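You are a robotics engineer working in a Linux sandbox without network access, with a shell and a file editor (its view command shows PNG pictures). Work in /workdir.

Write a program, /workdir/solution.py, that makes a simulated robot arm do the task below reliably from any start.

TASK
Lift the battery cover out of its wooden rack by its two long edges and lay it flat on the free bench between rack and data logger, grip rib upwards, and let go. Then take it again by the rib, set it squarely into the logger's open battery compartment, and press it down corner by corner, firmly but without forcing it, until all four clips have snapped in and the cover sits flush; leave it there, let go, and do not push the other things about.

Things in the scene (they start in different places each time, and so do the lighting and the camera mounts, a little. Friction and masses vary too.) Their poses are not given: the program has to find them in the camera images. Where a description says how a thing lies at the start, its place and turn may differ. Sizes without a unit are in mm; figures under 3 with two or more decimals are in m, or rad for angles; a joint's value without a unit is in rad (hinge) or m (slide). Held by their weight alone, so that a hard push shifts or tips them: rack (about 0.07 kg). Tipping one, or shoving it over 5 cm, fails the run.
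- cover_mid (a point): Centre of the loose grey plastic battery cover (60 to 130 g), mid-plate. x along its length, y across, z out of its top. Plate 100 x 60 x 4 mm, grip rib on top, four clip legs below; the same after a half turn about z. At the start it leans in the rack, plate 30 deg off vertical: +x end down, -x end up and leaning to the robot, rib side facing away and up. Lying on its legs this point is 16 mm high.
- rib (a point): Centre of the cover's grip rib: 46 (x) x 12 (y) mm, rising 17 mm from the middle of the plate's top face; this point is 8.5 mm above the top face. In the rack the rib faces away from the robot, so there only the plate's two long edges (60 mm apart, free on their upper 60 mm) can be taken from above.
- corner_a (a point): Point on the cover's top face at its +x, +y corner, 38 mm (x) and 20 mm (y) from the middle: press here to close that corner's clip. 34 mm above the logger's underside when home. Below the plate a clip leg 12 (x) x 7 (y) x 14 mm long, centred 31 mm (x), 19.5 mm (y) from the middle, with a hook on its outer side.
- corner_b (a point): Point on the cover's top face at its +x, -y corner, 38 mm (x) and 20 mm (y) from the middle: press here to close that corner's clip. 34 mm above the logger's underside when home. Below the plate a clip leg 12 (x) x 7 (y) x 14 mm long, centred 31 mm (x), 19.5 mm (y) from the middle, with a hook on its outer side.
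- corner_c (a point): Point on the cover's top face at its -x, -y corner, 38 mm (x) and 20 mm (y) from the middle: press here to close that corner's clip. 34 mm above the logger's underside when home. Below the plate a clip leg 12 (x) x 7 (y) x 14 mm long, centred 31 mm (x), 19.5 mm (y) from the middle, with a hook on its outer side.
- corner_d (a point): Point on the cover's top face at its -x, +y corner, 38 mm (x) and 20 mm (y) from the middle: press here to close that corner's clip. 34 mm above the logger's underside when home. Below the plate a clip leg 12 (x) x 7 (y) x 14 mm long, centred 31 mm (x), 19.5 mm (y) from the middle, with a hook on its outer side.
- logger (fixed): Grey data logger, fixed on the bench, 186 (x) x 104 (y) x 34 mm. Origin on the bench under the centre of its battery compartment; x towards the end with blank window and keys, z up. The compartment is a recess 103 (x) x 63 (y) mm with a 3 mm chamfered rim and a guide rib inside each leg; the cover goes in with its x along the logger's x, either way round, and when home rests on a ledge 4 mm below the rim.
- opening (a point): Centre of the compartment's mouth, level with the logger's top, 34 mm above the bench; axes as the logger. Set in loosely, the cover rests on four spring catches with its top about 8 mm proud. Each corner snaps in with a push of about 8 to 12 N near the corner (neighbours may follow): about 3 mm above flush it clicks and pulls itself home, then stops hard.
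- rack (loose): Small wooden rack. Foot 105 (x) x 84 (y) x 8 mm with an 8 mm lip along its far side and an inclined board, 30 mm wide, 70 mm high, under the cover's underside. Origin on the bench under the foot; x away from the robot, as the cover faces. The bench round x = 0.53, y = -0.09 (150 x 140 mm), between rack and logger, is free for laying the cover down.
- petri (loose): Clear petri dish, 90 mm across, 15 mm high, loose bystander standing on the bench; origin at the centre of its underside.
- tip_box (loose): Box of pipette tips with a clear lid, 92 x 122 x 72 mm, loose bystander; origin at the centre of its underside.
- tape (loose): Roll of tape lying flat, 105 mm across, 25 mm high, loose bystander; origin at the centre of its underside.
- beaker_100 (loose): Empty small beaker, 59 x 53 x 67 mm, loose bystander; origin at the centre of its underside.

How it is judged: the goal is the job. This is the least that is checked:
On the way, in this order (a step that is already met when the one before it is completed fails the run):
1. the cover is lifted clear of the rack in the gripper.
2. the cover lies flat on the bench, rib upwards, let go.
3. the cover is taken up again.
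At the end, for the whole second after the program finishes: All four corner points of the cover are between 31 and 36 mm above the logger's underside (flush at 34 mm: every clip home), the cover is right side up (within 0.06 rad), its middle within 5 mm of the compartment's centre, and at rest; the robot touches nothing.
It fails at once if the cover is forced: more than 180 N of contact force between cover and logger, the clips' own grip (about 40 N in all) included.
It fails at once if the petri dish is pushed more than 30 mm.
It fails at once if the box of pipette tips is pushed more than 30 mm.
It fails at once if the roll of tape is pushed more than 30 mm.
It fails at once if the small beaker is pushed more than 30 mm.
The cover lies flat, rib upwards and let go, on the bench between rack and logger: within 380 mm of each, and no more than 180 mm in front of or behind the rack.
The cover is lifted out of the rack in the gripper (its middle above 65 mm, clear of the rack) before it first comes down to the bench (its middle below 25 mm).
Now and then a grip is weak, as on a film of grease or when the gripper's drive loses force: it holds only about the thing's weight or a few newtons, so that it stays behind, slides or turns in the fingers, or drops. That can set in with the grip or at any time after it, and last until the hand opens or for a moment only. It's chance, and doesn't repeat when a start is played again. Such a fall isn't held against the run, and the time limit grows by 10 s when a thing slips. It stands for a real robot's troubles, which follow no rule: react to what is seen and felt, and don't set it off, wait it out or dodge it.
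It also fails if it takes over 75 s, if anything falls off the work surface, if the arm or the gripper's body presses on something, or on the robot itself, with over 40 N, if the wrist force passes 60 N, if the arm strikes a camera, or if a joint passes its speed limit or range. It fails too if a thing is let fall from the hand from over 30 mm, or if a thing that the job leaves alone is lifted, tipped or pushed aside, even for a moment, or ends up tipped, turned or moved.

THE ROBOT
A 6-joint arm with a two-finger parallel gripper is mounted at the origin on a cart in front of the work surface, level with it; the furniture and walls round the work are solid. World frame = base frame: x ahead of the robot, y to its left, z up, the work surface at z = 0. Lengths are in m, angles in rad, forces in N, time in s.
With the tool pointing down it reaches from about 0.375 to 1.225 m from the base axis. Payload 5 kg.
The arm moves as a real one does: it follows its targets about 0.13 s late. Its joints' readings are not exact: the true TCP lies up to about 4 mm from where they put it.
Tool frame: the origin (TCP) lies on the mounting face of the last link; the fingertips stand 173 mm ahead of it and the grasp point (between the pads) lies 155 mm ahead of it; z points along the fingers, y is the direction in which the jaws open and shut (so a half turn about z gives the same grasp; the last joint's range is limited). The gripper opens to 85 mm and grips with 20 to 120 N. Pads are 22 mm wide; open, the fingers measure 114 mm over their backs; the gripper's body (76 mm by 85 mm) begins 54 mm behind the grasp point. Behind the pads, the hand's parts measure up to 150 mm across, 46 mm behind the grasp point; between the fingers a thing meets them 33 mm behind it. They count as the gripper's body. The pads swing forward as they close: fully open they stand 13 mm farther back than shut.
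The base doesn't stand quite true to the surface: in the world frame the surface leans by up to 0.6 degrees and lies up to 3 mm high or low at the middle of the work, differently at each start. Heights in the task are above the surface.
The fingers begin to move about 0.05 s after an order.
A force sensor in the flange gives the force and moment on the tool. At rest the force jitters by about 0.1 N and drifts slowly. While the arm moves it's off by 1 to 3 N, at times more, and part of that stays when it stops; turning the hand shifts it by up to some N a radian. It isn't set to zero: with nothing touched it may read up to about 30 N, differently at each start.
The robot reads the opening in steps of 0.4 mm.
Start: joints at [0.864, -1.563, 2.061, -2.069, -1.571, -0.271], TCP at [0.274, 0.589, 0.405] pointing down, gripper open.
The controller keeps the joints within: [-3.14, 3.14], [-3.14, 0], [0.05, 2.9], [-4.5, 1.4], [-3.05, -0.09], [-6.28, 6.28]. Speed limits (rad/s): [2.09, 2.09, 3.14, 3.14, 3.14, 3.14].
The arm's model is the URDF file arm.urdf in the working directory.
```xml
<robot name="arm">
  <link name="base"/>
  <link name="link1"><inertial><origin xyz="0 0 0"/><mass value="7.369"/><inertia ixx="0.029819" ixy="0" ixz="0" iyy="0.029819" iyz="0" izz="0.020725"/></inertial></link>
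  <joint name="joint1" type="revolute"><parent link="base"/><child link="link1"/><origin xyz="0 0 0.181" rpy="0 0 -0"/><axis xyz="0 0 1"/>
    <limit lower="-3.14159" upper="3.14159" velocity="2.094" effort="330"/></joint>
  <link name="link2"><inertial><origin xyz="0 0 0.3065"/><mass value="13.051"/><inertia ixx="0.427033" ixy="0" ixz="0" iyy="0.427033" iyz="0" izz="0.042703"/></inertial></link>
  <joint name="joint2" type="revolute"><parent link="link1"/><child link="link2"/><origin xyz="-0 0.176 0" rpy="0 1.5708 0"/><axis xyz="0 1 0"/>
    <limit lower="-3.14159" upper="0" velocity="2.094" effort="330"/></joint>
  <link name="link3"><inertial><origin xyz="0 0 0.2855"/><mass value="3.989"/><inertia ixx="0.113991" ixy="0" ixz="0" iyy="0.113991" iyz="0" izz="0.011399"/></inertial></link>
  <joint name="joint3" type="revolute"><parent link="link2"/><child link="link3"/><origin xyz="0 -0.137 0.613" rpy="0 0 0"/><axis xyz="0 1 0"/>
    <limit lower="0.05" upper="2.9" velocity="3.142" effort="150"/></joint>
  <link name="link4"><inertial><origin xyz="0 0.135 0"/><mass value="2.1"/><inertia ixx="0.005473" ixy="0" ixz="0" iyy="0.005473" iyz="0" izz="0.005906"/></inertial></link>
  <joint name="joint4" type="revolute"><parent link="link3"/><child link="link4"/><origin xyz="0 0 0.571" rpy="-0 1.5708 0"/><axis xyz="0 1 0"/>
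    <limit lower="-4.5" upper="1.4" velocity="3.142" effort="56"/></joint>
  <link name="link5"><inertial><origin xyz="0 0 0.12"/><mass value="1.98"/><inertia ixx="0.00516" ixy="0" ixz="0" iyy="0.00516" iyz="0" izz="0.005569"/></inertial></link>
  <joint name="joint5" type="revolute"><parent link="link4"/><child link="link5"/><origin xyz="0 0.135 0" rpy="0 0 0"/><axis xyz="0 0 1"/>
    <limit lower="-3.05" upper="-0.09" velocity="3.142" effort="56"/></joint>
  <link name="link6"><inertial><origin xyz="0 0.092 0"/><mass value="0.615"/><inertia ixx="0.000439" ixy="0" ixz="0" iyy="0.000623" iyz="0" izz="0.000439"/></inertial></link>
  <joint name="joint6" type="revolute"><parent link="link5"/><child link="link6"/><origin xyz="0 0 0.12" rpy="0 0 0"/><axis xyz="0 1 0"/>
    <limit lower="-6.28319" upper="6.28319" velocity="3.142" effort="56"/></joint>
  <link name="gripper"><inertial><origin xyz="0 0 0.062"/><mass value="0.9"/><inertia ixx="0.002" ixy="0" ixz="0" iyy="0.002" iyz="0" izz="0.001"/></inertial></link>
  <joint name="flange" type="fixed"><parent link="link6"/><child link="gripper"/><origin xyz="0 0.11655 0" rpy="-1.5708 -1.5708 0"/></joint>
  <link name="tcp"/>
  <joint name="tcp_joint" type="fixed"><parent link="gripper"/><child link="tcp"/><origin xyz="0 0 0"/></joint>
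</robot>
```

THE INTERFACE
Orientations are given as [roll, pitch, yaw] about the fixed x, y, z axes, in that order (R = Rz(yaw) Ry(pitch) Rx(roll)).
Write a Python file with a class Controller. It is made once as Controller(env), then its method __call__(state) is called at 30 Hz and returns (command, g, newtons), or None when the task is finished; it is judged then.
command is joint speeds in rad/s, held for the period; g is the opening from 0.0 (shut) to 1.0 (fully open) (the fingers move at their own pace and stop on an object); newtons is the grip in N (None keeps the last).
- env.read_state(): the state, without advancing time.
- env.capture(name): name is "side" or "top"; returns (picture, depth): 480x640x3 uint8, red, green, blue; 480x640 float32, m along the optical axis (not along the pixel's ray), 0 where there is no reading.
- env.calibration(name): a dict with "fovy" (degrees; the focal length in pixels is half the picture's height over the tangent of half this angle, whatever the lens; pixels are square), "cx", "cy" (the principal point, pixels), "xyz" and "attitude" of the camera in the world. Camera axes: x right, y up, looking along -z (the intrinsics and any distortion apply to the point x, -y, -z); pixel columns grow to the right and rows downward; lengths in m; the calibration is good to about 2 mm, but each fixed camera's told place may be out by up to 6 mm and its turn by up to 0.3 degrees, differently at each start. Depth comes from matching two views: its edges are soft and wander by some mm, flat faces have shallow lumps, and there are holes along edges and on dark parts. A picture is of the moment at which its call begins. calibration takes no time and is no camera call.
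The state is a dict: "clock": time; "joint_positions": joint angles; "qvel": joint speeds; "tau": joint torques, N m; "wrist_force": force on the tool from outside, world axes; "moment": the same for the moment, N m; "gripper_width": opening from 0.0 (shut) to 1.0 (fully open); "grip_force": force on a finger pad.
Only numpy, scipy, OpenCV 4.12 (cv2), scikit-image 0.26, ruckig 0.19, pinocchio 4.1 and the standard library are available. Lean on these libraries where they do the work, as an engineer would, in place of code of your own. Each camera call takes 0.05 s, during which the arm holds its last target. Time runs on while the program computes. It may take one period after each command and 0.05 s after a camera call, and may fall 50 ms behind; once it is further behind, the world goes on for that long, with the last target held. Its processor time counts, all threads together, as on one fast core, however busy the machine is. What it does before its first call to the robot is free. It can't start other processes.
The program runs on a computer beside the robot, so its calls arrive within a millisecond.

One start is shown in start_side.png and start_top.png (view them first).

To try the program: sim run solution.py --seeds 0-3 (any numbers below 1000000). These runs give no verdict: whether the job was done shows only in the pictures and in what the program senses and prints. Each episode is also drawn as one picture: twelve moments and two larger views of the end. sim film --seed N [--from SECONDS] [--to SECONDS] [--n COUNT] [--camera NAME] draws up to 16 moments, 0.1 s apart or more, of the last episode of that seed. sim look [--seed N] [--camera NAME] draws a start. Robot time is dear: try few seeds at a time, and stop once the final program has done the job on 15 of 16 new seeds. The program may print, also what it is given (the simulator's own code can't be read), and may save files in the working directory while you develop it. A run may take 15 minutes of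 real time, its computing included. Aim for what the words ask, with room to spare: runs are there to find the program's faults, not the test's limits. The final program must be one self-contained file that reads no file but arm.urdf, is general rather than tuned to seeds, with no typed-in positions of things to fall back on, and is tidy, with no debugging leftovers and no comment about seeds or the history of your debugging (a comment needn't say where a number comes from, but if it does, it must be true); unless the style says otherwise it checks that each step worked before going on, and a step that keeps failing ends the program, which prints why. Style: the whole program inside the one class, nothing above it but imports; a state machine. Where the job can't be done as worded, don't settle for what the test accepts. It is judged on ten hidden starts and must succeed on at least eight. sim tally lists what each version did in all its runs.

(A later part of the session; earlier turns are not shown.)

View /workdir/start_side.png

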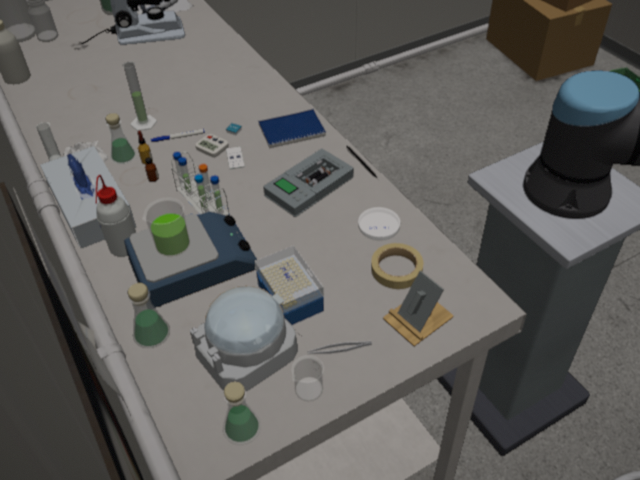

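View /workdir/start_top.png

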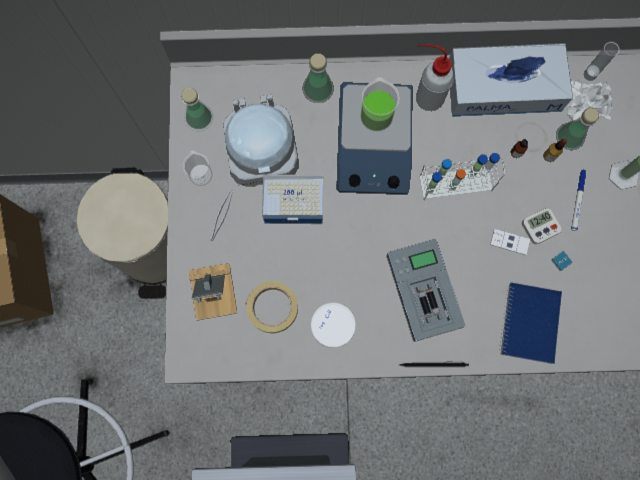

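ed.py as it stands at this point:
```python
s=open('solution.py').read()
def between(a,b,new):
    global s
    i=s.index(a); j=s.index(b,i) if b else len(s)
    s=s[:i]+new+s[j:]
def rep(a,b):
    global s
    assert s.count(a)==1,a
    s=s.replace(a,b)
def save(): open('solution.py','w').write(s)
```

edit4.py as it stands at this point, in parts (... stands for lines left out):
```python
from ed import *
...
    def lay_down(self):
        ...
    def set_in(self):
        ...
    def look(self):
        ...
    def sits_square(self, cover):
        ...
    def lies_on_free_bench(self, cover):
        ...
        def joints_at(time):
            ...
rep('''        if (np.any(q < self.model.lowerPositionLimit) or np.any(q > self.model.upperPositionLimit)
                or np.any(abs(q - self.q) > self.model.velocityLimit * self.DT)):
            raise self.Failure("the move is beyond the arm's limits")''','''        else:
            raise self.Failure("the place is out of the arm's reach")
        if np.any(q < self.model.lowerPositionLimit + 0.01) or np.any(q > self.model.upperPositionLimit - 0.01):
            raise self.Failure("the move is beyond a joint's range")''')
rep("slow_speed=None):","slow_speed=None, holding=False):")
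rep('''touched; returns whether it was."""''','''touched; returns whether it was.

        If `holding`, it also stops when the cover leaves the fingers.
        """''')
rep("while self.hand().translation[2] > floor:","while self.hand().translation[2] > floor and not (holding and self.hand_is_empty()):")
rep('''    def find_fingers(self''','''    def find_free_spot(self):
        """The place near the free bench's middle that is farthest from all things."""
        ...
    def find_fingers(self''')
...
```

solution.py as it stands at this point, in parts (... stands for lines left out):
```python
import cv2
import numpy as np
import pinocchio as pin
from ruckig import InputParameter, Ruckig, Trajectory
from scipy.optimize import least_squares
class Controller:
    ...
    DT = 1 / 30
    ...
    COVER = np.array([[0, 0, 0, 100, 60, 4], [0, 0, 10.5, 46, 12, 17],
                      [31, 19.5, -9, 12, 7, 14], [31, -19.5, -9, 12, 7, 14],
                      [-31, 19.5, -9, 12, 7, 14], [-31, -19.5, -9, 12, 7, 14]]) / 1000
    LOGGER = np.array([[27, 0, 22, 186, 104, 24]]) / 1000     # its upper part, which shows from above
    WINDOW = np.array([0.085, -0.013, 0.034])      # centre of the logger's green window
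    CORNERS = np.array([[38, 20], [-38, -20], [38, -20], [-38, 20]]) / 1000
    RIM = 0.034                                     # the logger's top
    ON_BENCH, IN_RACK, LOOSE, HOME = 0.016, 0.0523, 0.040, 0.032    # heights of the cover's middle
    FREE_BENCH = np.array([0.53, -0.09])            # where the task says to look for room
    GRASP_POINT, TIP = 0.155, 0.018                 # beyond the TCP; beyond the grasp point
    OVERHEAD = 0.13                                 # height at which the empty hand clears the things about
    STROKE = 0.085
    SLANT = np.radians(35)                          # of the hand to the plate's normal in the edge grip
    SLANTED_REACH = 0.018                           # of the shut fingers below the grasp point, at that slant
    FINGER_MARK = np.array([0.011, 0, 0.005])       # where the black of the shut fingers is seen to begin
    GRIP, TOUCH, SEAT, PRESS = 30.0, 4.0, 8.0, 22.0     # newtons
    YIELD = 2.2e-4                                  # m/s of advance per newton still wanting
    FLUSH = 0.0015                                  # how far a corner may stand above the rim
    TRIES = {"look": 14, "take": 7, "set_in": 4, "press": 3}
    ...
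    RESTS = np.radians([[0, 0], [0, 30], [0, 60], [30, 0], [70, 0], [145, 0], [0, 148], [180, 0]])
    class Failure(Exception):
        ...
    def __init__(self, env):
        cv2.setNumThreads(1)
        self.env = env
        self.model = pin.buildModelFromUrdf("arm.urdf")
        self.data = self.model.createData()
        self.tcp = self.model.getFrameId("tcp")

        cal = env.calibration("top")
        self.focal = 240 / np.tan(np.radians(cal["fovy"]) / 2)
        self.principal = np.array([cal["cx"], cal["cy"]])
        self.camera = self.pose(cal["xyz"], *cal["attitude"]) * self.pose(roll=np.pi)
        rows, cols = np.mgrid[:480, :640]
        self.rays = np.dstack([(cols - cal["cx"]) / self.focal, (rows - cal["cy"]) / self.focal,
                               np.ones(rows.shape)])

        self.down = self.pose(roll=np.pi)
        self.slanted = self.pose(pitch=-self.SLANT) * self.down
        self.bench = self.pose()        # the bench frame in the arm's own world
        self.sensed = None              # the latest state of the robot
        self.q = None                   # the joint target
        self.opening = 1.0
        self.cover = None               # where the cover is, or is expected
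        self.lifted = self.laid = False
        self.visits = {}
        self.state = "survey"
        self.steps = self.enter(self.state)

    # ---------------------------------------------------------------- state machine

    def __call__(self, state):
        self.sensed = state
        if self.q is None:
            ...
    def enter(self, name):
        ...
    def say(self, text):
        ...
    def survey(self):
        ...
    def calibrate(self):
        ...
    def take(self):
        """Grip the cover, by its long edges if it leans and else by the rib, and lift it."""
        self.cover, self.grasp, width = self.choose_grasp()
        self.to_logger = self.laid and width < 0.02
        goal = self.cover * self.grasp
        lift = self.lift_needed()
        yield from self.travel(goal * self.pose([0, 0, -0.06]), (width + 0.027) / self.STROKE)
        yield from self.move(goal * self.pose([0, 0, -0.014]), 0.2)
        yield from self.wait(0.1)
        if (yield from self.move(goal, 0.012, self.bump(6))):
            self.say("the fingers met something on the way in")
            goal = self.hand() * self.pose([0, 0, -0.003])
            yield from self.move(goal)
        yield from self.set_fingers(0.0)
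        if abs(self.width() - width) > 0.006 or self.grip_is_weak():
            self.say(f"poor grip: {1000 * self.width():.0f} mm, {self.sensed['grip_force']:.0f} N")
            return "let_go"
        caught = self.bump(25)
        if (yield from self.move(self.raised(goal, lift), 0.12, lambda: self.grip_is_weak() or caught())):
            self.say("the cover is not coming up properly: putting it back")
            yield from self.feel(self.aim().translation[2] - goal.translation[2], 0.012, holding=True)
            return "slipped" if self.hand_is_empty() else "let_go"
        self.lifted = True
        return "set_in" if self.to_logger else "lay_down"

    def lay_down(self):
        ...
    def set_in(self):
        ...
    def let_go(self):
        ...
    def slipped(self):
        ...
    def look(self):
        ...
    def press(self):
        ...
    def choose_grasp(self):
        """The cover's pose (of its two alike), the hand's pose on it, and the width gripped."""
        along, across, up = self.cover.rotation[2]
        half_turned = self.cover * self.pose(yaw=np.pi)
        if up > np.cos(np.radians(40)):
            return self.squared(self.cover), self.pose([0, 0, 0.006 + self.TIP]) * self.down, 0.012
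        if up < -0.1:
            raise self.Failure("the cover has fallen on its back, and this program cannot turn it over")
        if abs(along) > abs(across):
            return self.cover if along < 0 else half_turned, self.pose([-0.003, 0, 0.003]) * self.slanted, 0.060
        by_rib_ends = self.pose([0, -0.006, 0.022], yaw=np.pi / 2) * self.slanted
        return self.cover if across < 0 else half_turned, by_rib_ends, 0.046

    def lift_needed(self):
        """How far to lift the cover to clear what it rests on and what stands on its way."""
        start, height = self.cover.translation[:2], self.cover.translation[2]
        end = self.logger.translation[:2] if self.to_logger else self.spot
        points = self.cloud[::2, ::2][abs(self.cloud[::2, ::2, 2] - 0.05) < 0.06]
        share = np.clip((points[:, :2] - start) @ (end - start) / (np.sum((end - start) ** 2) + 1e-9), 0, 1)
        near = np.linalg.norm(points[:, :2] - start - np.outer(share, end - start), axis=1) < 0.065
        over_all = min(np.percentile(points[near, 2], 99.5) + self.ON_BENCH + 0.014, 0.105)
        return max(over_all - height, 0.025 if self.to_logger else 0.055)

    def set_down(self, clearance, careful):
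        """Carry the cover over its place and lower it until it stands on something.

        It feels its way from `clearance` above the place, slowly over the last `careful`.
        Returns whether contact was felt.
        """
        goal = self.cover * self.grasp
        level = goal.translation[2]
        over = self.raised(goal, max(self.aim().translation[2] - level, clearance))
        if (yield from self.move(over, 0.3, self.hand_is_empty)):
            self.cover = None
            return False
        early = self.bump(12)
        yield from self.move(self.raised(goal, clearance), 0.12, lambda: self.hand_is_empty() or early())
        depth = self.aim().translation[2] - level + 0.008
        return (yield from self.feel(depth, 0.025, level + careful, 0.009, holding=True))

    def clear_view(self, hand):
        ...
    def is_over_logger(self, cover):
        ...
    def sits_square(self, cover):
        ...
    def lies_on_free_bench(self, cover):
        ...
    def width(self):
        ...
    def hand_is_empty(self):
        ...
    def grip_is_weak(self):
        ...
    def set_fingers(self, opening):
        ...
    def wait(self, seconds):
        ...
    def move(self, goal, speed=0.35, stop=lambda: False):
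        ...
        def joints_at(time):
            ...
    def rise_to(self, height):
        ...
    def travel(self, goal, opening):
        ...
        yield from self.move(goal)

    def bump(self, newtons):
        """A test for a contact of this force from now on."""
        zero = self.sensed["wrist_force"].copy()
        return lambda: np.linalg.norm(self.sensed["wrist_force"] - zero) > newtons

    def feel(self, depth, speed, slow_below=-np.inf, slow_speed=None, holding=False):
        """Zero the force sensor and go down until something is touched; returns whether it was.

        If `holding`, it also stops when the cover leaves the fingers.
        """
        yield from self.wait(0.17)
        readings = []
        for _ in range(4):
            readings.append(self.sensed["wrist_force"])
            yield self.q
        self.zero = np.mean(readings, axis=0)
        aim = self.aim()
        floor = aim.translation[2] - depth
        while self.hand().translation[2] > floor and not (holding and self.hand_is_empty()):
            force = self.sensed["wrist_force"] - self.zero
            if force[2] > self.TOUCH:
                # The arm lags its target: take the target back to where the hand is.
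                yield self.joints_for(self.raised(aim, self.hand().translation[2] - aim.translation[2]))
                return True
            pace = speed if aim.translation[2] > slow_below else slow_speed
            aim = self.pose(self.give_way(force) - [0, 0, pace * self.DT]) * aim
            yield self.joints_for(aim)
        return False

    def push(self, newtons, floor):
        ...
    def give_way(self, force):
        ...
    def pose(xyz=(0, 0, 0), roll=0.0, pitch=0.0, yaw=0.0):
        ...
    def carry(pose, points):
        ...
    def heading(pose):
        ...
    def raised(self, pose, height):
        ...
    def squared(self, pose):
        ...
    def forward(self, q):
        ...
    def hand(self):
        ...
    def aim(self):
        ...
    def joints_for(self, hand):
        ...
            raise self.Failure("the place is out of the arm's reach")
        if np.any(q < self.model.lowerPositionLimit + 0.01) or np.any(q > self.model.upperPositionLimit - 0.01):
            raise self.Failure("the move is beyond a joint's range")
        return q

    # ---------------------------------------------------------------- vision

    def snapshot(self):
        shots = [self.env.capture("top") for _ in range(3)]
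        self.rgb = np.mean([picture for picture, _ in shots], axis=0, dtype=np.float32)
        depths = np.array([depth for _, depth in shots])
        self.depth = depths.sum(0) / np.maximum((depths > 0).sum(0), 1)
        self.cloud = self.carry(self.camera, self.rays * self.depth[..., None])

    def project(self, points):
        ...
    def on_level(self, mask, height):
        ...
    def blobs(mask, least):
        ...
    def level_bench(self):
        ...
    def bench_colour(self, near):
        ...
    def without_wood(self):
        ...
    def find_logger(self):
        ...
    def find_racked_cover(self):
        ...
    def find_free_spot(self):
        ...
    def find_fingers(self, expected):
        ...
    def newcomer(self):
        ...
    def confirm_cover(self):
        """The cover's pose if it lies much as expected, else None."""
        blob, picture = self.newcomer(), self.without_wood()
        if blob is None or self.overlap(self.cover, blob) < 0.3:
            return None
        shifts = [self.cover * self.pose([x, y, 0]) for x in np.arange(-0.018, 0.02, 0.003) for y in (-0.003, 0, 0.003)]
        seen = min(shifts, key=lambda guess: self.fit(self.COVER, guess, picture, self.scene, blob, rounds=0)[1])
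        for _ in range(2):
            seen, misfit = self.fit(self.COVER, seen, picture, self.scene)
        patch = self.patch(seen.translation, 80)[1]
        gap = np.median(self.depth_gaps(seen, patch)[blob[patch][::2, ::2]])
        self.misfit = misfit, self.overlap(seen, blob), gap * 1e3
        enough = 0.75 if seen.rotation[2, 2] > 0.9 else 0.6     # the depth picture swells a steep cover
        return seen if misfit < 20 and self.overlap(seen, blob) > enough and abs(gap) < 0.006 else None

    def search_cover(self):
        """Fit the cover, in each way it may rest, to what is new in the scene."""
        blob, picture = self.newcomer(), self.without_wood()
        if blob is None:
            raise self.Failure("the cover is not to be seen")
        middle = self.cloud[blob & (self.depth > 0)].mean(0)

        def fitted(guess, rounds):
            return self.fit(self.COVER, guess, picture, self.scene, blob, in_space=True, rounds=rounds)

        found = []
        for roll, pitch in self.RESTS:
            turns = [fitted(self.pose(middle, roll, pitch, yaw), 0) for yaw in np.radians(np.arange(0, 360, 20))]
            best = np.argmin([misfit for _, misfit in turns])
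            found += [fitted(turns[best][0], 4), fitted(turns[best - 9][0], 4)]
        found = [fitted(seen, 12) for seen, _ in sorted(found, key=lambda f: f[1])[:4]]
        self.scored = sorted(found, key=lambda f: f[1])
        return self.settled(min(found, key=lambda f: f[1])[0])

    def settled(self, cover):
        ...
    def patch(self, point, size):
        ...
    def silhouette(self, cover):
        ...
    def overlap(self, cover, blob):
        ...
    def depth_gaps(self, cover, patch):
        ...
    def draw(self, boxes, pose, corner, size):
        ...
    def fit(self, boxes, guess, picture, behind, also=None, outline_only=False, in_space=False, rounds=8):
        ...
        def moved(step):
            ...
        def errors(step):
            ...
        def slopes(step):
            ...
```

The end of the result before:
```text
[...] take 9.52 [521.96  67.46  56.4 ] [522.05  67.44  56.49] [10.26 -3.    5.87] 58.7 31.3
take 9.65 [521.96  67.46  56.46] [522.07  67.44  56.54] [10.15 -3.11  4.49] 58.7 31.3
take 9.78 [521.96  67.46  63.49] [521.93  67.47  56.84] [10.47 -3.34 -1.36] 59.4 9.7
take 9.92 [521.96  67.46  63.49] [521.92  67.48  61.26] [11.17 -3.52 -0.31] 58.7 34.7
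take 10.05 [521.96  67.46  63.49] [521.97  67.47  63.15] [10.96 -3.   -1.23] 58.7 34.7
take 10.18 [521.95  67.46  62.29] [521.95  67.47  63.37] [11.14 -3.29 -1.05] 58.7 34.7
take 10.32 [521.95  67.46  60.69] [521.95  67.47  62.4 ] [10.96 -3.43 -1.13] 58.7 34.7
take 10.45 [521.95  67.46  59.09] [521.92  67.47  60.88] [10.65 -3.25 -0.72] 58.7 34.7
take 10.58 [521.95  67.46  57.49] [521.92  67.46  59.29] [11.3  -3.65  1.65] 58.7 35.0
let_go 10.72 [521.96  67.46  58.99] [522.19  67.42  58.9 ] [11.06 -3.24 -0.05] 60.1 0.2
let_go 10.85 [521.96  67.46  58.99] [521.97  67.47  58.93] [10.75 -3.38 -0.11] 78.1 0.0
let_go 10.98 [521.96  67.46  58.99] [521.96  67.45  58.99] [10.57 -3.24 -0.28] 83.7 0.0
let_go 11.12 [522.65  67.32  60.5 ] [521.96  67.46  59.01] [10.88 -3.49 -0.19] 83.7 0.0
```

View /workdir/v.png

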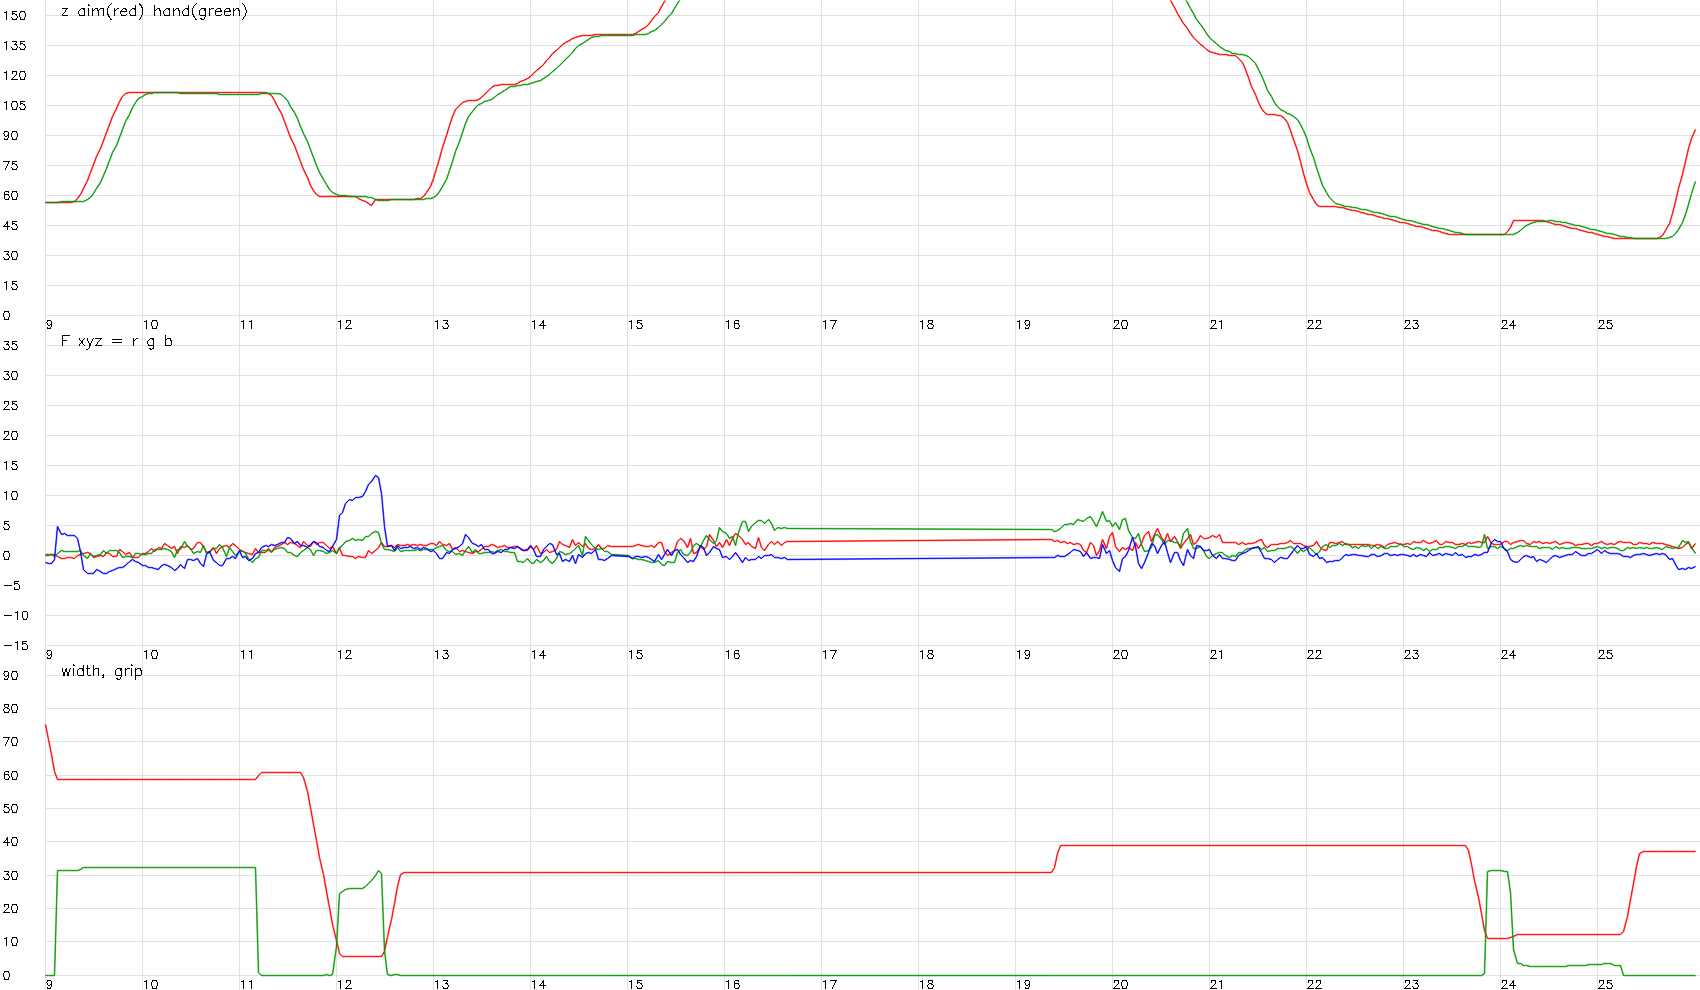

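```bash
cd /workdir; cat > edit6.py <<'E'
from ed import *
rep('''        if abs(self.width() - width) > 0.006 or self.grip_is_weak():''','''
        def off_the_cover():
            return abs(self.width() - width) > 0.006

        if off_the_cover() or self.grip_is_weak():''')
rep("goal.translation[2], 0.012, holding=True)","goal.translation[2], 0.012, stop=off_the_cover)")
rep("0.009, holding=True))","0.009, self.hand_is_empty))")
rep("slow_speed=None, holding=False):","slow_speed=None, stop=lambda: False):")
rep('''touched; returns whether it was.

        If `holding`, it also stops when the cover leaves the fingers.
        """''','''touched; returns whether it was."""''')
rep("not (holding and self.hand_is_empty())","not stop()")
rep('''        self.rgb = np.mean([picture for picture, _ in shots], axis=0, dtype=np.float32)
''','''        self.rgb = np.mean([picture for picture, _ in shots], axis=0, dtype=np.float32)
        if self.scene is not None:      # the exposure changes when the arm is in view
            self.rgb *= np.median((self.scene[::8, ::8] + 1) / (self.rgb[::8, ::8] + 1), axis=(0, 1))
''')
rep('''    def snapshot(self):
''','''    def snapshot(self):
        """Average three frames into a picture, a depth picture and a point cloud."""
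''')
rep("        self.misfit = misfit, self.overlap(seen, blob), gap * 1e3\n","")
rep("        self.scored = sorted(found, key=lambda f: f[1])\n","")
between("        self.bench = self.pose()  ","        self.visits = {}",'''        self.bench = self.pose()                    # the bench frame in the arm's own world
        self.sensed = None                          # the latest state of the robot
        self.zero = None                            # the force sensor's reading with nothing touched
        self.q = self.parking = None                # the joint target; joints that leave the view free
        self.opening = 1.0

        self.rgb = self.depth = self.cloud = None   # the latest snapshot
        self.scene = self.scene_depth = None        # the first snapshot, less the cover
        self.paint = None                           # the bench's colour round the rack
        self.logger = self.spot = None              # the logger's pose; where to lay the cover down
        self.cover = None                           # where the cover is or should be; None if unknown
        self.grasp = None                           # the hand's pose in the cover's frame
        self.lifted = self.laid = False

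''')
rep('''        self.to_logger = self.laid and width < 0.02
''','''        to_logger = self.laid and width == self.RIB
''')
rep("lift = self.lift_needed()","lift = self.lift_needed(to_logger)")
rep("def lift_needed(self)","def lift_needed(self, to_logger)")
import ed
ed.s=ed.s.replace("self.to_logger","to_logger")
rep("* self.down, 0.012","* self.down, self.RIB")
rep("* self.slanted, 0.060","* self.slanted, self.EDGES")
rep("by_rib_ends, 0.046","by_rib_ends, self.RIB_ENDS")
rep("    LOGGER =","    EDGES, RIB, RIB_ENDS = 0.060, 0.012, 0.046      # widths by which the cover can be gripped\n    LOGGER =")
save()
E
python3 edit6.py; cat solution.py
```

```text
import cv2
import numpy as np
import pinocchio as pin
from ruckig import InputParameter, Ruckig, Trajectory
from scipy.optimize import least_squares


class Controller:
    """Fits the battery cover into the data logger.

    A state machine: each state is a generator that yields one joint target per
    period and returns the name of the next state. Poses are in the bench frame
    (the world frame laid onto the bench top); the hand's pose is that of its
    grasp point. Only the top camera is used.
    """

    DT = 1 / 30

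    # Shapes are boxes: centre and size.
    COVER = np.array([[0, 0, 0, 100, 60, 4], [0, 0, 10.5, 46, 12, 17],
                      [31, 19.5, -9, 12, 7, 14], [31, -19.5, -9, 12, 7, 14],
                      [-31, 19.5, -9, 12, 7, 14], [-31, -19.5, -9, 12, 7, 14]]) / 1000
    EDGES, RIB, RIB_ENDS = 0.060, 0.012, 0.046      # widths by which the cover can be gripped
    LOGGER = np.array([[27, 0, 22, 186, 104, 24]]) / 1000     # its upper part, which shows from above
    WINDOW = np.array([0.085, -0.013, 0.034])      # centre of the logger's green window
    CORNERS = np.array([[38, 20], [-38, -20], [38, -20], [-38, 20]]) / 1000
    RIM = 0.034                                     # the logger's top
    ON_BENCH, IN_RACK, LOOSE, HOME = 0.016, 0.0523, 0.040, 0.032    # heights of the cover's middle
    FREE_BENCH = np.array([0.53, -0.09])            # where the task says to look for room

    GRASP_POINT, TIP = 0.155, 0.018                 # beyond the TCP; beyond the grasp point
    OVERHEAD = 0.13                                 # height at which the empty hand clears the things about
    STROKE = 0.085
    SLANT = np.radians(35)                          # of the hand to the plate's normal in the edge grip
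    SLANTED_REACH = 0.018                           # of the shut fingers below the grasp point, at that slant
    FINGER_MARK = np.array([0.011, 0, 0.005])       # where the black of the shut fingers is seen to begin
    GRIP, TOUCH, SEAT, PRESS = 30.0, 4.0, 8.0, 22.0     # newtons
    YIELD = 2.2e-4                                  # m/s of advance per newton still wanting
    FLUSH = 0.0015                                  # how far a corner may stand above the rim

    TRIES = {"look": 14, "take": 7, "set_in": 4, "press": 3}

    # Roll and pitch in which a fallen cover may come to rest: flat, leaning, on its side, on its back.
    RESTS = np.radians([[0, 0], [0, 30], [0, 60], [30, 0], [70, 0], [145, 0], [0, 148], [180, 0]])

    class Failure(Exception):
        """A step that cannot be done; ends the program."""

    def __init__(self, env):
        cv2.setNumThreads(1)
        self.env = env
        self.model = pin.buildModelFromUrdf("arm.urdf")
        self.data = self.model.createData()
        self.tcp = self.model.getFrameId("tcp")

        cal = env.calibration("top")
        self.focal = 240 / np.tan(np.radians(cal["fovy"]) / 2)
        self.principal = np.array([cal["cx"], cal["cy"]])
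        self.camera = self.pose(cal["xyz"], *cal["attitude"]) * self.pose(roll=np.pi)
        rows, cols = np.mgrid[:480, :640]
        self.rays = np.dstack([(cols - cal["cx"]) / self.focal, (rows - cal["cy"]) / self.focal,
                               np.ones(rows.shape)])

        self.down = self.pose(roll=np.pi)
        self.slanted = self.pose(pitch=-self.SLANT) * self.down
        self.bench = self.pose()                    # the bench frame in the arm's own world
        self.sensed = None                          # the latest state of the robot
        self.zero = None                            # the force sensor's reading with nothing touched
        self.q = self.parking = None                # the joint target; joints that leave the view free
        self.opening = 1.0

        self.rgb = self.depth = self.cloud = None   # the latest snapshot
        self.scene = self.scene_depth = None        # the first snapshot, less the cover
        self.paint = None                           # the bench's colour round the rack
        self.logger = self.spot = None              # the logger's pose; where to lay the cover down
        self.cover = None                           # where the cover is or should be; None if unknown
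        self.grasp = None                           # the hand's pose in the cover's frame
        self.lifted = self.laid = False

        self.visits = {}
        self.state = "survey"
        self.steps = self.enter(self.state)

    # ---------------------------------------------------------------- state machine

    def __call__(self, state):
        self.sensed = state
        if self.q is None:
            self.q = np.array(state["joint_positions"], float)
        while self.state != "done":
            try:
                target = next(self.steps)
            except StopIteration as end:
                self.state = end.value
                self.steps = self.enter(self.state)
            except self.Failure as why:
                self.say(f"giving up in '{self.state}': {why}")
                return None
            else:
                speeds = (target - self.q) / self.DT
                self.q = target
                return speeds, self.opening, self.GRIP
        return None

    def enter(self, name):
        self.visits[name] = self.visits.get(name, 0) + 1
        if self.visits[name] > self.TRIES.get(name, np.inf):
            raise self.Failure(f"no success after {self.TRIES[name]} tries")
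        return (yield from getattr(self, name)())

    def say(self, text):
        print(f"{self.sensed['clock']:5.1f} s  {text}")

    # ---------------------------------------------------------------- states

    def survey(self):
        """Find the bench, the logger, the cover in its rack and room to lay it down."""
        self.parking = self.q.copy()
        self.snapshot()
        self.level_bench()
        self.logger = self.find_logger()
        self.cover = self.find_racked_cover()
        self.spot = self.find_free_spot()
        yield self.q
        return "calibrate"

    def calibrate(self):
        """Show the fingertips to the camera and touch the bench, to make arm and camera agree."""
        touch = self.pose([*self.spot, self.SLANTED_REACH]) * self.slanted
        self.opening = 0.0
        yield from self.move(self.raised(touch, 0.13), 0.6)
        yield from self.move(self.raised(touch, 0.010))
        if not (yield from self.feel(0.022, 0.009)):
            raise self.Failure("felt no bench")
        height = self.hand().translation[2] - self.SLANTED_REACH
        yield from self.move(self.raised(self.aim(), 0.003))
        yield from self.wait(0.2)
        self.snapshot()
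        mark = self.hand().act(self.FINGER_MARK)
        error = mark - self.find_fingers(mark - [0, 0, height])
        self.bench = self.bench * self.pose(error)
        self.say(f"arm against camera: {np.round(1000 * error, 1)} mm")
        return "take"

    def take(self):
        """Grip the cover, by its long edges if it leans and else by the rib, and lift it."""
        self.cover, self.grasp, width = self.choose_grasp()
        to_logger = self.laid and width == self.RIB
        goal = self.cover * self.grasp
        lift = self.lift_needed(to_logger)
        yield from self.travel(goal * self.pose([0, 0, -0.06]), (width + 0.027) / self.STROKE)
        yield from self.move(goal * self.pose([0, 0, -0.014]), 0.2)
        yield from self.wait(0.1)
        if (yield from self.move(goal, 0.012, self.bump(6))):
            self.say("the fingers met something on the way in")
            goal = self.hand() * self.pose([0, 0, -0.003])
            yield from self.move(goal)
        yield from self.set_fingers(0.0)

        def off_the_cover():
            return abs(self.width() - width) > 0.006

        if off_the_cover() or self.grip_is_weak():
            self.say(f"poor grip: {1000 * self.width():.0f} mm, {self.sensed['grip_force']:.0f} N")
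            return "let_go"
        caught = self.bump(25)
        if (yield from self.move(self.raised(goal, lift), 0.12, lambda: self.grip_is_weak() or caught())):
            self.say("the cover is not coming up properly: putting it back")
            yield from self.feel(self.aim().translation[2] - goal.translation[2], 0.012, stop=off_the_cover)
            return "slipped" if self.hand_is_empty() else "let_go"
        self.lifted = True
        return "set_in" if to_logger else "lay_down"

    def lay_down(self):
        """Lay the cover flat on the free bench, the hand turned like the logger."""
        yaw = self.heading(self.squared(self.logger)) - self.heading(self.grasp)
        self.cover = self.pose([*self.spot, self.ON_BENCH], yaw=yaw)
        yield from self.set_down(0.04, 0.009)
        return "slipped" if self.hand_is_empty() else "let_go"

    def set_in(self):
        """Stand the cover loosely on the catches, letting the guide ribs steer it."""
        self.cover = self.raised(self.squared(self.logger), self.LOOSE)
        if (yield from self.set_down(0.026, 0.014)):
            yield from self.push(self.SEAT, (self.cover * self.grasp).translation[2] - 0.003)
        return "slipped" if self.hand_is_empty() else "let_go"

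    def let_go(self):
        """Open the fingers and draw them off the cover."""
        yield from self.set_fingers(min(1.0, (self.width() + 0.025) / self.STROKE))
        yield from self.move(self.aim() * self.pose([0, 0, -0.06]))
        return "look"

    def slipped(self):
        """The fingers have shut on nothing."""
        self.say("the cover slipped out of the fingers")
        yield from self.rise_to(self.OVERHEAD)
        return "look"

    def look(self):
        """See where the cover is and choose what to do with it."""
        seen = None
        if self.cover is not None:
            x, y, _ = self.cover.translation
            yield from self.clear_view(self.pose([max(x - 0.05, 0.39), y + 0.19, self.OVERHEAD + 0.01]) * self.down)
            seen = self.confirm_cover()
            if seen is not None and self.is_over_logger(seen) and not self.sits_square(seen):
                seen = None
        if seen is None:
            yield from self.clear_view(self.forward(self.parking))
            seen = self.search_cover()
            tilt = np.degrees(np.arccos(seen.rotation[2, 2].clip(-1, 1)))
            self.say(f"found the cover at {np.round(1000 * seen.translation)} mm, tilted {tilt:.0f} deg")
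        self.cover = seen
        if self.laid and self.sits_square(seen):
            self.say("the cover sits square in the compartment")
            return "press"
        if self.lifted and not self.laid and self.lies_on_free_bench(seen):
            self.say("the cover lies flat on the bench")
            self.laid = True
        return "take"

    def press(self):
        """Press the corners home with the shut fingertips, and feel that they stay flush."""
        frame = self.pose([*self.cover.translation[:2], self.TIP], yaw=self.heading(self.squared(self.logger)))
        yield from self.travel(frame * self.pose([0, 0.045, self.RIM + 0.035]) * self.down, 0.0)
        yield from self.move(self.raised(self.aim(), -0.031))
        if not (yield from self.feel(0.009, 0.004)):
            raise self.Failure("the logger's rim is not where the camera shows it")
        rim = self.hand().translation[2]
        frame.translation[2] = rim
        found = []
        for x, y in np.tile(self.CORNERS, (2, 1)):
            corner = frame * self.pose([x, y, 0]) * self.down
            yield from self.rise_to(rim + 0.032)
            yield from self.move(self.raised(corner, 0.032))
            yield from self.move(self.raised(corner, 0.012))
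            yield from self.feel(0.016, 0.009, rim + 0.0012, 0.004)
            found.append(self.hand().translation[2] - rim)
            yield from self.push(self.PRESS, rim - 0.004)
            # The plate is rigid: if two opposite corners were flush before being pushed, all four are.
            flush = len(found) >= 4 and len(found) % 2 == 0 and np.abs(found[-2:]).max() < self.FLUSH
            if flush:
                break
        self.say(f"corners as found, above the rim: {np.round(1000 * np.array(found), 1)} mm")
        yield from self.rise_to(rim + 0.07)
        yield from self.wait(0.2)
        if not flush:
            return "look"
        self.say("the cover sits flush")
        return "done"

    # ---------------------------------------------------------------- handling

    def choose_grasp(self):
        """The cover's pose (of its two alike), the hand's pose on it, and the width gripped."""
        along, across, up = self.cover.rotation[2]
        half_turned = self.cover * self.pose(yaw=np.pi)
        if up > np.cos(np.radians(40)):
            return self.squared(self.cover), self.pose([0, 0, 0.006 + self.TIP]) * self.down, self.RIB
        if up < -0.1:
            raise self.Failure("the cover has fallen on its back, and this program cannot turn it over")
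        if abs(along) > abs(across):
            return self.cover if along < 0 else half_turned, self.pose([-0.003, 0, 0.003]) * self.slanted, self.EDGES
        by_rib_ends = self.pose([0, -0.006, 0.022], yaw=np.pi / 2) * self.slanted
        return self.cover if across < 0 else half_turned, by_rib_ends, self.RIB_ENDS

    def lift_needed(self, to_logger):
        """How far to lift the cover to clear what it rests on and what stands on its way."""
        start, height = self.cover.translation[:2], self.cover.translation[2]
        end = self.logger.translation[:2] if to_logger else self.spot
        points = self.cloud[::2, ::2][abs(self.cloud[::2, ::2, 2] - 0.05) < 0.06]
        share = np.clip((points[:, :2] - start) @ (end - start) / (np.sum((end - start) ** 2) + 1e-9), 0, 1)
        near = np.linalg.norm(points[:, :2] - start - np.outer(share, end - start), axis=1) < 0.065
        over_all = min(np.percentile(points[near, 2], 99.5) + self.ON_BENCH + 0.014, 0.105)
        return max(over_all - height, 0.025 if to_logger else 0.055)

    def set_down(self, clearance, careful):
        """Carry the cover over its place and lower it until it stands on something.

        It feels its way from `clearance` above the place, slowly over the last `careful`.
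        Returns whether contact was felt.
        """
        goal = self.cover * self.grasp
        level = goal.translation[2]
        over = self.raised(goal, max(self.aim().translation[2] - level, clearance))
        if (yield from self.move(over, 0.3, self.hand_is_empty)):
            self.cover = None
            return False
        early = self.bump(12)
        yield from self.move(self.raised(goal, clearance), 0.12, lambda: self.hand_is_empty() or early())
        depth = self.aim().translation[2] - level + 0.008
        return (yield from self.feel(depth, 0.025, level + careful, 0.009, self.hand_is_empty))

    def clear_view(self, hand):
        """Take the hand out of the way, and take pictures."""
        yield from self.rise_to(self.OVERHEAD - 0.015)
< truncated lines 298-479 >
...((depths > 0).sum(0), 1)
        self.cloud = self.carry(self.camera, self.rays * self.depth[..., None])

    def project(self, points):
        p = self.carry(self.camera.inverse(), points)
        return p[..., :2] / p[..., 2:] * self.focal + self.principal

    def on_level(self, mask, height):
        """Where the rays of the masked pixels meet a level plane."""
        rays = self.rays[mask] @ self.camera.rotation.T
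        return self.camera.translation + rays * (height - self.camera.translation[2]) / rays[:, 2:]

    @staticmethod
    def blobs(mask, least):
        count, labels, stats, _ = cv2.connectedComponentsWithStats(mask.astype(np.uint8))
        return [labels == i for i in range(1, count) if stats[i, cv2.CC_STAT_AREA] >= least]

    def level_bench(self):
        """Fit the bench top and refer camera, cloud and arm to it."""
        points = self.cloud[::4, ::4].reshape(-1, 3)
        points = points[(abs(points[:, 2]) < 0.02) & (points[:, 0] > 0.3)]
        terms = np.c_[points[:, :2], np.ones(len(points))]
        keep = np.ones(len(points), bool)
        for tolerance in (0.01, 0.006, 0.005, 0.005, 0.005):
            plane = np.linalg.lstsq(terms[keep], points[keep, 2], rcond=None)[0]
            keep = abs(terms @ plane - points[:, 2]) < tolerance
        seen = self.pose([0, 0, plane[2]], roll=plane[1], pitch=-plane[0])
        self.camera = seen.actInv(self.camera)
        self.cloud = self.carry(seen.inverse(), self.cloud)
        # For the arm, the bench's nominal height of zero is a better first guess than the camera's.
        self.bench = self.raised(seen, -plane @ [*self.FREE_BENCH, 1])

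    def bench_colour(self, near):
        close = np.linalg.norm(self.cloud[..., :2] - near.translation[:2], axis=2) < 0.13
        return np.median(self.rgb[close & (abs(self.cloud[..., 2]) < 0.004)], axis=0)

    def without_wood(self):
        """The picture with wood painted in the bench's colour, so that the rack may move in it."""
        warmth = self.rgb[..., 0] - self.rgb[..., 2] - (self.paint[0] - self.paint[2])
        wood = np.clip((warmth - 15) / 50, 0, 1)[..., None]
        return self.rgb + wood * (self.paint - self.rgb)

    def find_logger(self):
        """Its green window gives a first guess, its outline the pose."""
        red, green, blue = self.rgb.transpose(2, 0, 1)
        found = []
        for blob in self.blobs((green > 1.25 * red) & (green > 1.2 * blue)
                               & (abs(self.cloud[..., 2] - self.RIM) < 0.02), 120):
            points = self.on_level(blob, self.RIM)
            sides = np.sort(cv2.minAreaRect(points[:, :2].astype(np.float32))[1])
            if np.abs(sides - [0.024, 0.045]).max() > 0.009:
                continue
            short = np.linalg.eigh(np.cov(points[:, :2].T))[1][:, 0]
            for x, y in (short, -short):
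                guess = self.pose(points.mean(0), yaw=np.arctan2(y, x)) * self.pose(-self.WINDOW)
                behind = np.broadcast_to(self.bench_colour(guess), self.rgb.shape)
                for _ in range(2):
                    guess, misfit = self.fit(self.LOGGER, guess, self.rgb, behind, outline_only=True)
                found.append((misfit, guess))
        if not found:
            raise self.Failure("the logger is not to be seen")
        return min(found, key=lambda f: f[0])[1]

    def find_racked_cover(self):
        """The rack's wooden foot gives a first guess. Also keeps the scene without the cover."""
        red, green, blue = self.rgb.transpose(2, 0, 1)
        wood = (red > 1.3 * blue) & (red > 1.05 * green) & (abs(self.cloud[..., 2] - 0.025) < 0.035)
        for blob in self.blobs(cv2.morphologyEx(wood.astype(np.uint8), cv2.MORPH_CLOSE, np.ones((3, 3))), 500):
            centre, sides, angle = cv2.minAreaRect(self.on_level(blob, 0.008)[:, :2].astype(np.float32))
            if np.abs(np.sort(sides) - [0.084, 0.105]).max() < 0.01:
                break
        else:
            raise self.Failure("the rack is not to be seen")
        rack = self.squared(self.pose([*centre, 0], yaw=np.radians(angle + 90 * (sides[0] < sides[1]))))
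        self.paint = self.bench_colour(rack)
        picture = self.without_wood()
        cover = rack * self.pose([0.003, 0, self.IN_RACK], pitch=np.pi / 3)
        cover, _ = self.fit(self.COVER, cover, picture, np.broadcast_to(self.paint, picture.shape))
        hidden = cv2.dilate(self.silhouette(cover).astype(np.uint8), np.ones((13, 13))) > 0
        self.scene, self.scene_depth = picture, self.depth.copy()
        self.scene[hidden] = self.paint
        self.scene_depth[hidden] = self.carry(self.camera.inverse(), self.on_level(hidden, 0.008))[:, 2]
        return cover

    def find_free_spot(self):
        """The place near the free bench's middle that is farthest from all things."""
        step = 0.004
        grid = np.dstack(np.meshgrid(*2 * [np.arange(-0.16, 0.161, step)], indexing="ij"))
        pixels = self.project(np.dstack([grid + self.FREE_BENCH, np.zeros(grid.shape[:2])])).astype(np.float32)
        height = cv2.medianBlur(self.cloud[..., 2].astype(np.float32), 5)
        colour = self.bench_colour(self.pose([*self.FREE_BENCH, 0]))
        taken = (height > 0.009) | (np.abs(self.rgb - colour).max(2) > 0.2 * colour.mean())
        free = cv2.remap((~taken).astype(np.uint8), pixels, None, cv2.INTER_NEAREST)
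        room = cv2.distanceTransform(free, cv2.DIST_L2, cv2.DIST_MASK_PRECISE) * step
        # Nearer the base, the slanted hand would fold the elbow to its stop.
        allowed = (grid[..., 0] > -0.01) & (np.abs(grid).max(2) < 0.055)
        for thing in (self.cover, self.logger):
            allowed &= np.linalg.norm(grid + self.FREE_BENCH - thing.translation[:2], axis=2) < 0.36
        merit = np.where(allowed, np.minimum(room, 0.09) - 0.2 * np.linalg.norm(grid, axis=2), -np.inf)
        best = np.unravel_index(np.argmax(merit), merit.shape)
        if room[best] < 0.055:
            raise self.Failure("there is no room on the bench to lay the cover down")
        return self.FREE_BENCH + grid[best]

    def find_fingers(self, expected):
        """Where the camera sees the finger mark, on the level of the point expected."""
        step = 0.0005
        x, y = np.meshgrid(np.arange(0.03, -0.035, -step), np.arange(-0.035, 0.035, step), indexing="ij")
        pixels = self.project(expected + np.dstack([x, y, 0 * x])).astype(np.float32)
        brightness = cv2.remap(self.rgb.sum(2) / (self.scene.sum(2) + 1), pixels, None, cv2.INTER_LINEAR)
        black = np.clip((0.7 - brightness) / 0.2, 0, 1)
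        rows = np.flatnonzero(black.sum(1) * step > 0.012)
        if len(rows) == 0 or rows[0] == 0:
            raise self.Failure("the fingers are not to be seen")
        front = slice(rows[0], rows[0] + 16)
        return expected + [x[rows[0], 0], np.average(y[front], weights=black[front]), 0]

    def newcomer(self):
        """Mask of the largest low thing that was not in the scene at first, or None."""
        both = (self.depth > 0) & (self.scene_depth > 0)
        rise = cv2.GaussianBlur(np.where(both, self.scene_depth - self.depth, 0), (0, 0), 1)
        tall = (self.cloud[..., 2] > 0.13) & (self.depth > 0)
        low = (cv2.dilate(tall.astype(np.uint8), np.ones((19, 19))) == 0) & (self.cloud[..., 2] > 0)
        mask = cv2.morphologyEx(((rise > 0.009) & low).astype(np.uint8), cv2.MORPH_CLOSE, np.ones((3, 3)))
        return max(self.blobs(cv2.morphologyEx(mask, cv2.MORPH_OPEN, np.ones((5, 5))), 250), key=np.sum, default=None)

    def confirm_cover(self):
        """The cover's pose if it lies much as expected, else None."""
        blob, picture = self.newcomer(), self.without_wood()
        if blob is None or self.overlap(self.cover, blob) < 0.3:
            return None
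        shifts = [self.cover * self.pose([x, y, 0]) for x in np.arange(-0.018, 0.02, 0.003) for y in (-0.003, 0, 0.003)]
        seen = min(shifts, key=lambda guess: self.fit(self.COVER, guess, picture, self.scene, blob, rounds=0)[1])
        for _ in range(2):
            seen, misfit = self.fit(self.COVER, seen, picture, self.scene)
        patch = self.patch(seen.translation, 80)[1]
        gap = np.median(self.depth_gaps(seen, patch)[blob[patch][::2, ::2]])
        enough = 0.75 if seen.rotation[2, 2] > 0.9 else 0.6     # the depth picture swells a steep cover
        return seen if misfit < 20 and self.overlap(seen, blob) > enough and abs(gap) < 0.006 else None

    def search_cover(self):
        """Fit the cover, in each way it may rest, to what is new in the scene."""
        blob, picture = self.newcomer(), self.without_wood()
        if blob is None:
            raise self.Failure("the cover is not to be seen")
        middle = self.cloud[blob & (self.depth > 0)].mean(0)

        def fitted(guess, rounds):
            return self.fit(self.COVER, guess, picture, self.scene, blob, in_space=True, rounds=rounds)

        found = []
        for roll, pitch in self.RESTS:
            turns = [fitted(self.pose(middle, roll, pitch, yaw), 0) for yaw in np.radians(np.arange(0, 360, 20))]
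            best = np.argmin([misfit for _, misfit in turns])
            found += [fitted(turns[best][0], 4), fitted(turns[best - 9][0], 4)]
        found = [fitted(seen, 12) for seen, _ in sorted(found, key=lambda f: f[1])[:4]]
        return self.settled(min(found, key=lambda f: f[1])[0])

    def settled(self, cover):
        """A fitted pose, put right if the cover must be resting on the bench."""
        if cover.rotation[2, 2] > np.cos(0.1) and cover.translation[2] < self.ON_BENCH + 0.007:
            cover = self.pose(cover.translation, yaw=self.heading(cover))
        lowest = np.min(self.carry(cover, self.COVER[:, :3])[:, 2] - self.COVER[:, 3:] @ abs(cover.rotation[2]) / 2)
        sight = cover.translation - self.camera.translation
        return self.pose(-sight * lowest / sight[2]) * cover if lowest < 0.005 else cover

    def patch(self, point, size):
        """The top left pixel of the square round a point, and the index of that square."""
        corner = np.round(self.project(point)).astype(int) - size // 2
        rows, cols = np.ogrid[corner[1]:corner[1] + size, corner[0]:corner[0] + size]
        return corner, (np.clip(rows, 0, 479), np.clip(cols, 0, 639))

    def silhouette(self, cover):
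        corner, patch = self.patch(cover.translation, 80)
        mask = np.zeros(self.depth.shape, bool)
        mask[patch] = self.draw(self.COVER, cover, corner, 80).sum(2) > 0.5
        return mask

    def overlap(self, cover, blob):
        shape = self.silhouette(cover)
        return np.sum(shape & blob) / np.sum(shape | blob)

    def depth_gaps(self, cover, patch):
        """Measured less expected depth with the cover in this pose, at every second pixel of a patch."""
        patch = patch[0][::2], patch[1][:, ::2]
        depth, behind = self.depth[patch], self.scene_depth[patch]
        eye = cover.actInv(self.camera.translation)
        rays = self.rays[patch] @ (cover.rotation.T @ self.camera.rotation).T
        rays = rays.transpose(2, 0, 1)[:, None]
        centres, halves = (self.COVER[:, :3] - eye).T[..., None, None], self.COVER[:, 3:].T[..., None, None] / 2
        enters = (centres / rays - halves / abs(rays)).max(0)
        leaves = (centres / rays + halves / abs(rays)).min(0)
        known = (depth > 0) & (behind > 0)
        behind = np.where(behind > 0, behind, np.median(behind))
        model = np.minimum(np.where(enters < leaves, enters, np.inf).min(0), behind)
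        return np.clip(depth - behind - cv2.GaussianBlur(model - behind, (0, 0), 1.2), -0.02, 0.02) * known

    def draw(self, boxes, pose, corner, size):
        """Per pixel of a square patch, the shares covered by x, y and z faces and by the z faces' bevels."""
        zoom = 4
        eye = pose.actInv(self.camera.translation)
        boxes = boxes[np.argsort(boxes[:, 2] * np.sign(eye[2]))]
        face = np.array([[1, -1, -1], [1, 1, -1], [1, 1, 1], [1, -1, 1]])
        faces = np.array([np.roll(face, axis, axis=1) for axis in range(3)])
        towards_eye = boxes[:, 3:] / 2 * np.sign(eye - boxes[:, :3])
        vertices = boxes[:, None, None, :3] + faces * towards_eye[:, None, None]
        pixels = (self.project(self.carry(pose, vertices)) - corner + 0.5) * zoom - 0.5
        canvas = np.zeros((size * zoom, size * zoom, 4), np.uint8)
        channels = (255 * np.eye(4)).tolist()
        for box in np.round(pixels * 16).astype(np.int32):
            for polygon, channel in zip(box, channels):
                cv2.fillConvexPoly(canvas, polygon, channel, shift=4)
            cv2.polylines(canvas, [box[2]], True, channels[3], shift=4)
        shares = cv2.resize(canvas, (size, size), interpolation=cv2.INTER_AREA).astype(np.float32) / 255
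        return cv2.GaussianBlur(shares, (0, 0), 0.6)

    def fit(self, boxes, guess, picture, behind, also=None, outline_only=False, in_space=False, rounds=8):
        """Shift and turn a shape until its drawing over `behind` best matches the picture.

        Compares the pixels on and next to the shape, and those in the mask `also`.
        The shape keeps its height and tilt unless `in_space`, which brings in the depth too.
        Returns the pose and the root mean square difference that is left.
        """
        size = 124 if outline_only else 80
        corner, patch = self.patch(guess.act(boxes[0, :3]), size)
        shape = (self.draw(boxes, guess, corner, size).sum(2) > 0.5).astype(np.uint8)
        if also is not None:
            shape |= also[patch]
        use = cv2.dilate(shape, np.ones((11, 11))) > 0
        if outline_only:
            use &= cv2.erode(shape, np.ones((11, 11))) == 0
        seen, behind = picture[patch][use], behind[patch][use]

        def moved(step):
            x, y, yaw, z, roll, pitch = np.r_[step, 0, 0, 0][:6]    # each about 1 mm at the shape's edge
            return pin.SE3(pin.exp3(np.array([roll, pitch, yaw]) / 50) @ guess.rotation,
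                           guess.translation + np.array([x, y, z]) / 1000)

        def errors(step):
            pose = moved(step)
            shares = self.draw(boxes, pose, corner, size)[use]
            own = seen - behind * (1 - shares.sum(1, keepdims=True))
            colours = np.linalg.solve(shares.T @ shares + 0.01 * np.eye(4), shares.T @ own)
            left = (shares @ colours - own).ravel().astype(float)
            return np.r_[left, 5000 * self.depth_gaps(pose, patch)[use[::2, ::2]]] if in_space else left

        def slopes(step):
            return np.array([errors(step + d) - errors(step - d) for d in np.eye(len(step)) / 2]).T

        step = np.zeros(6 if in_space else 3)
        if rounds:
            step = least_squares(errors, step, slopes, loss="soft_l1", f_scale=10, x_scale=5.0,
                                 max_nfev=rounds, xtol=0.01, ftol=0.001).x
        return moved(step), np.sqrt(np.mean(errors(step) ** 2))
```

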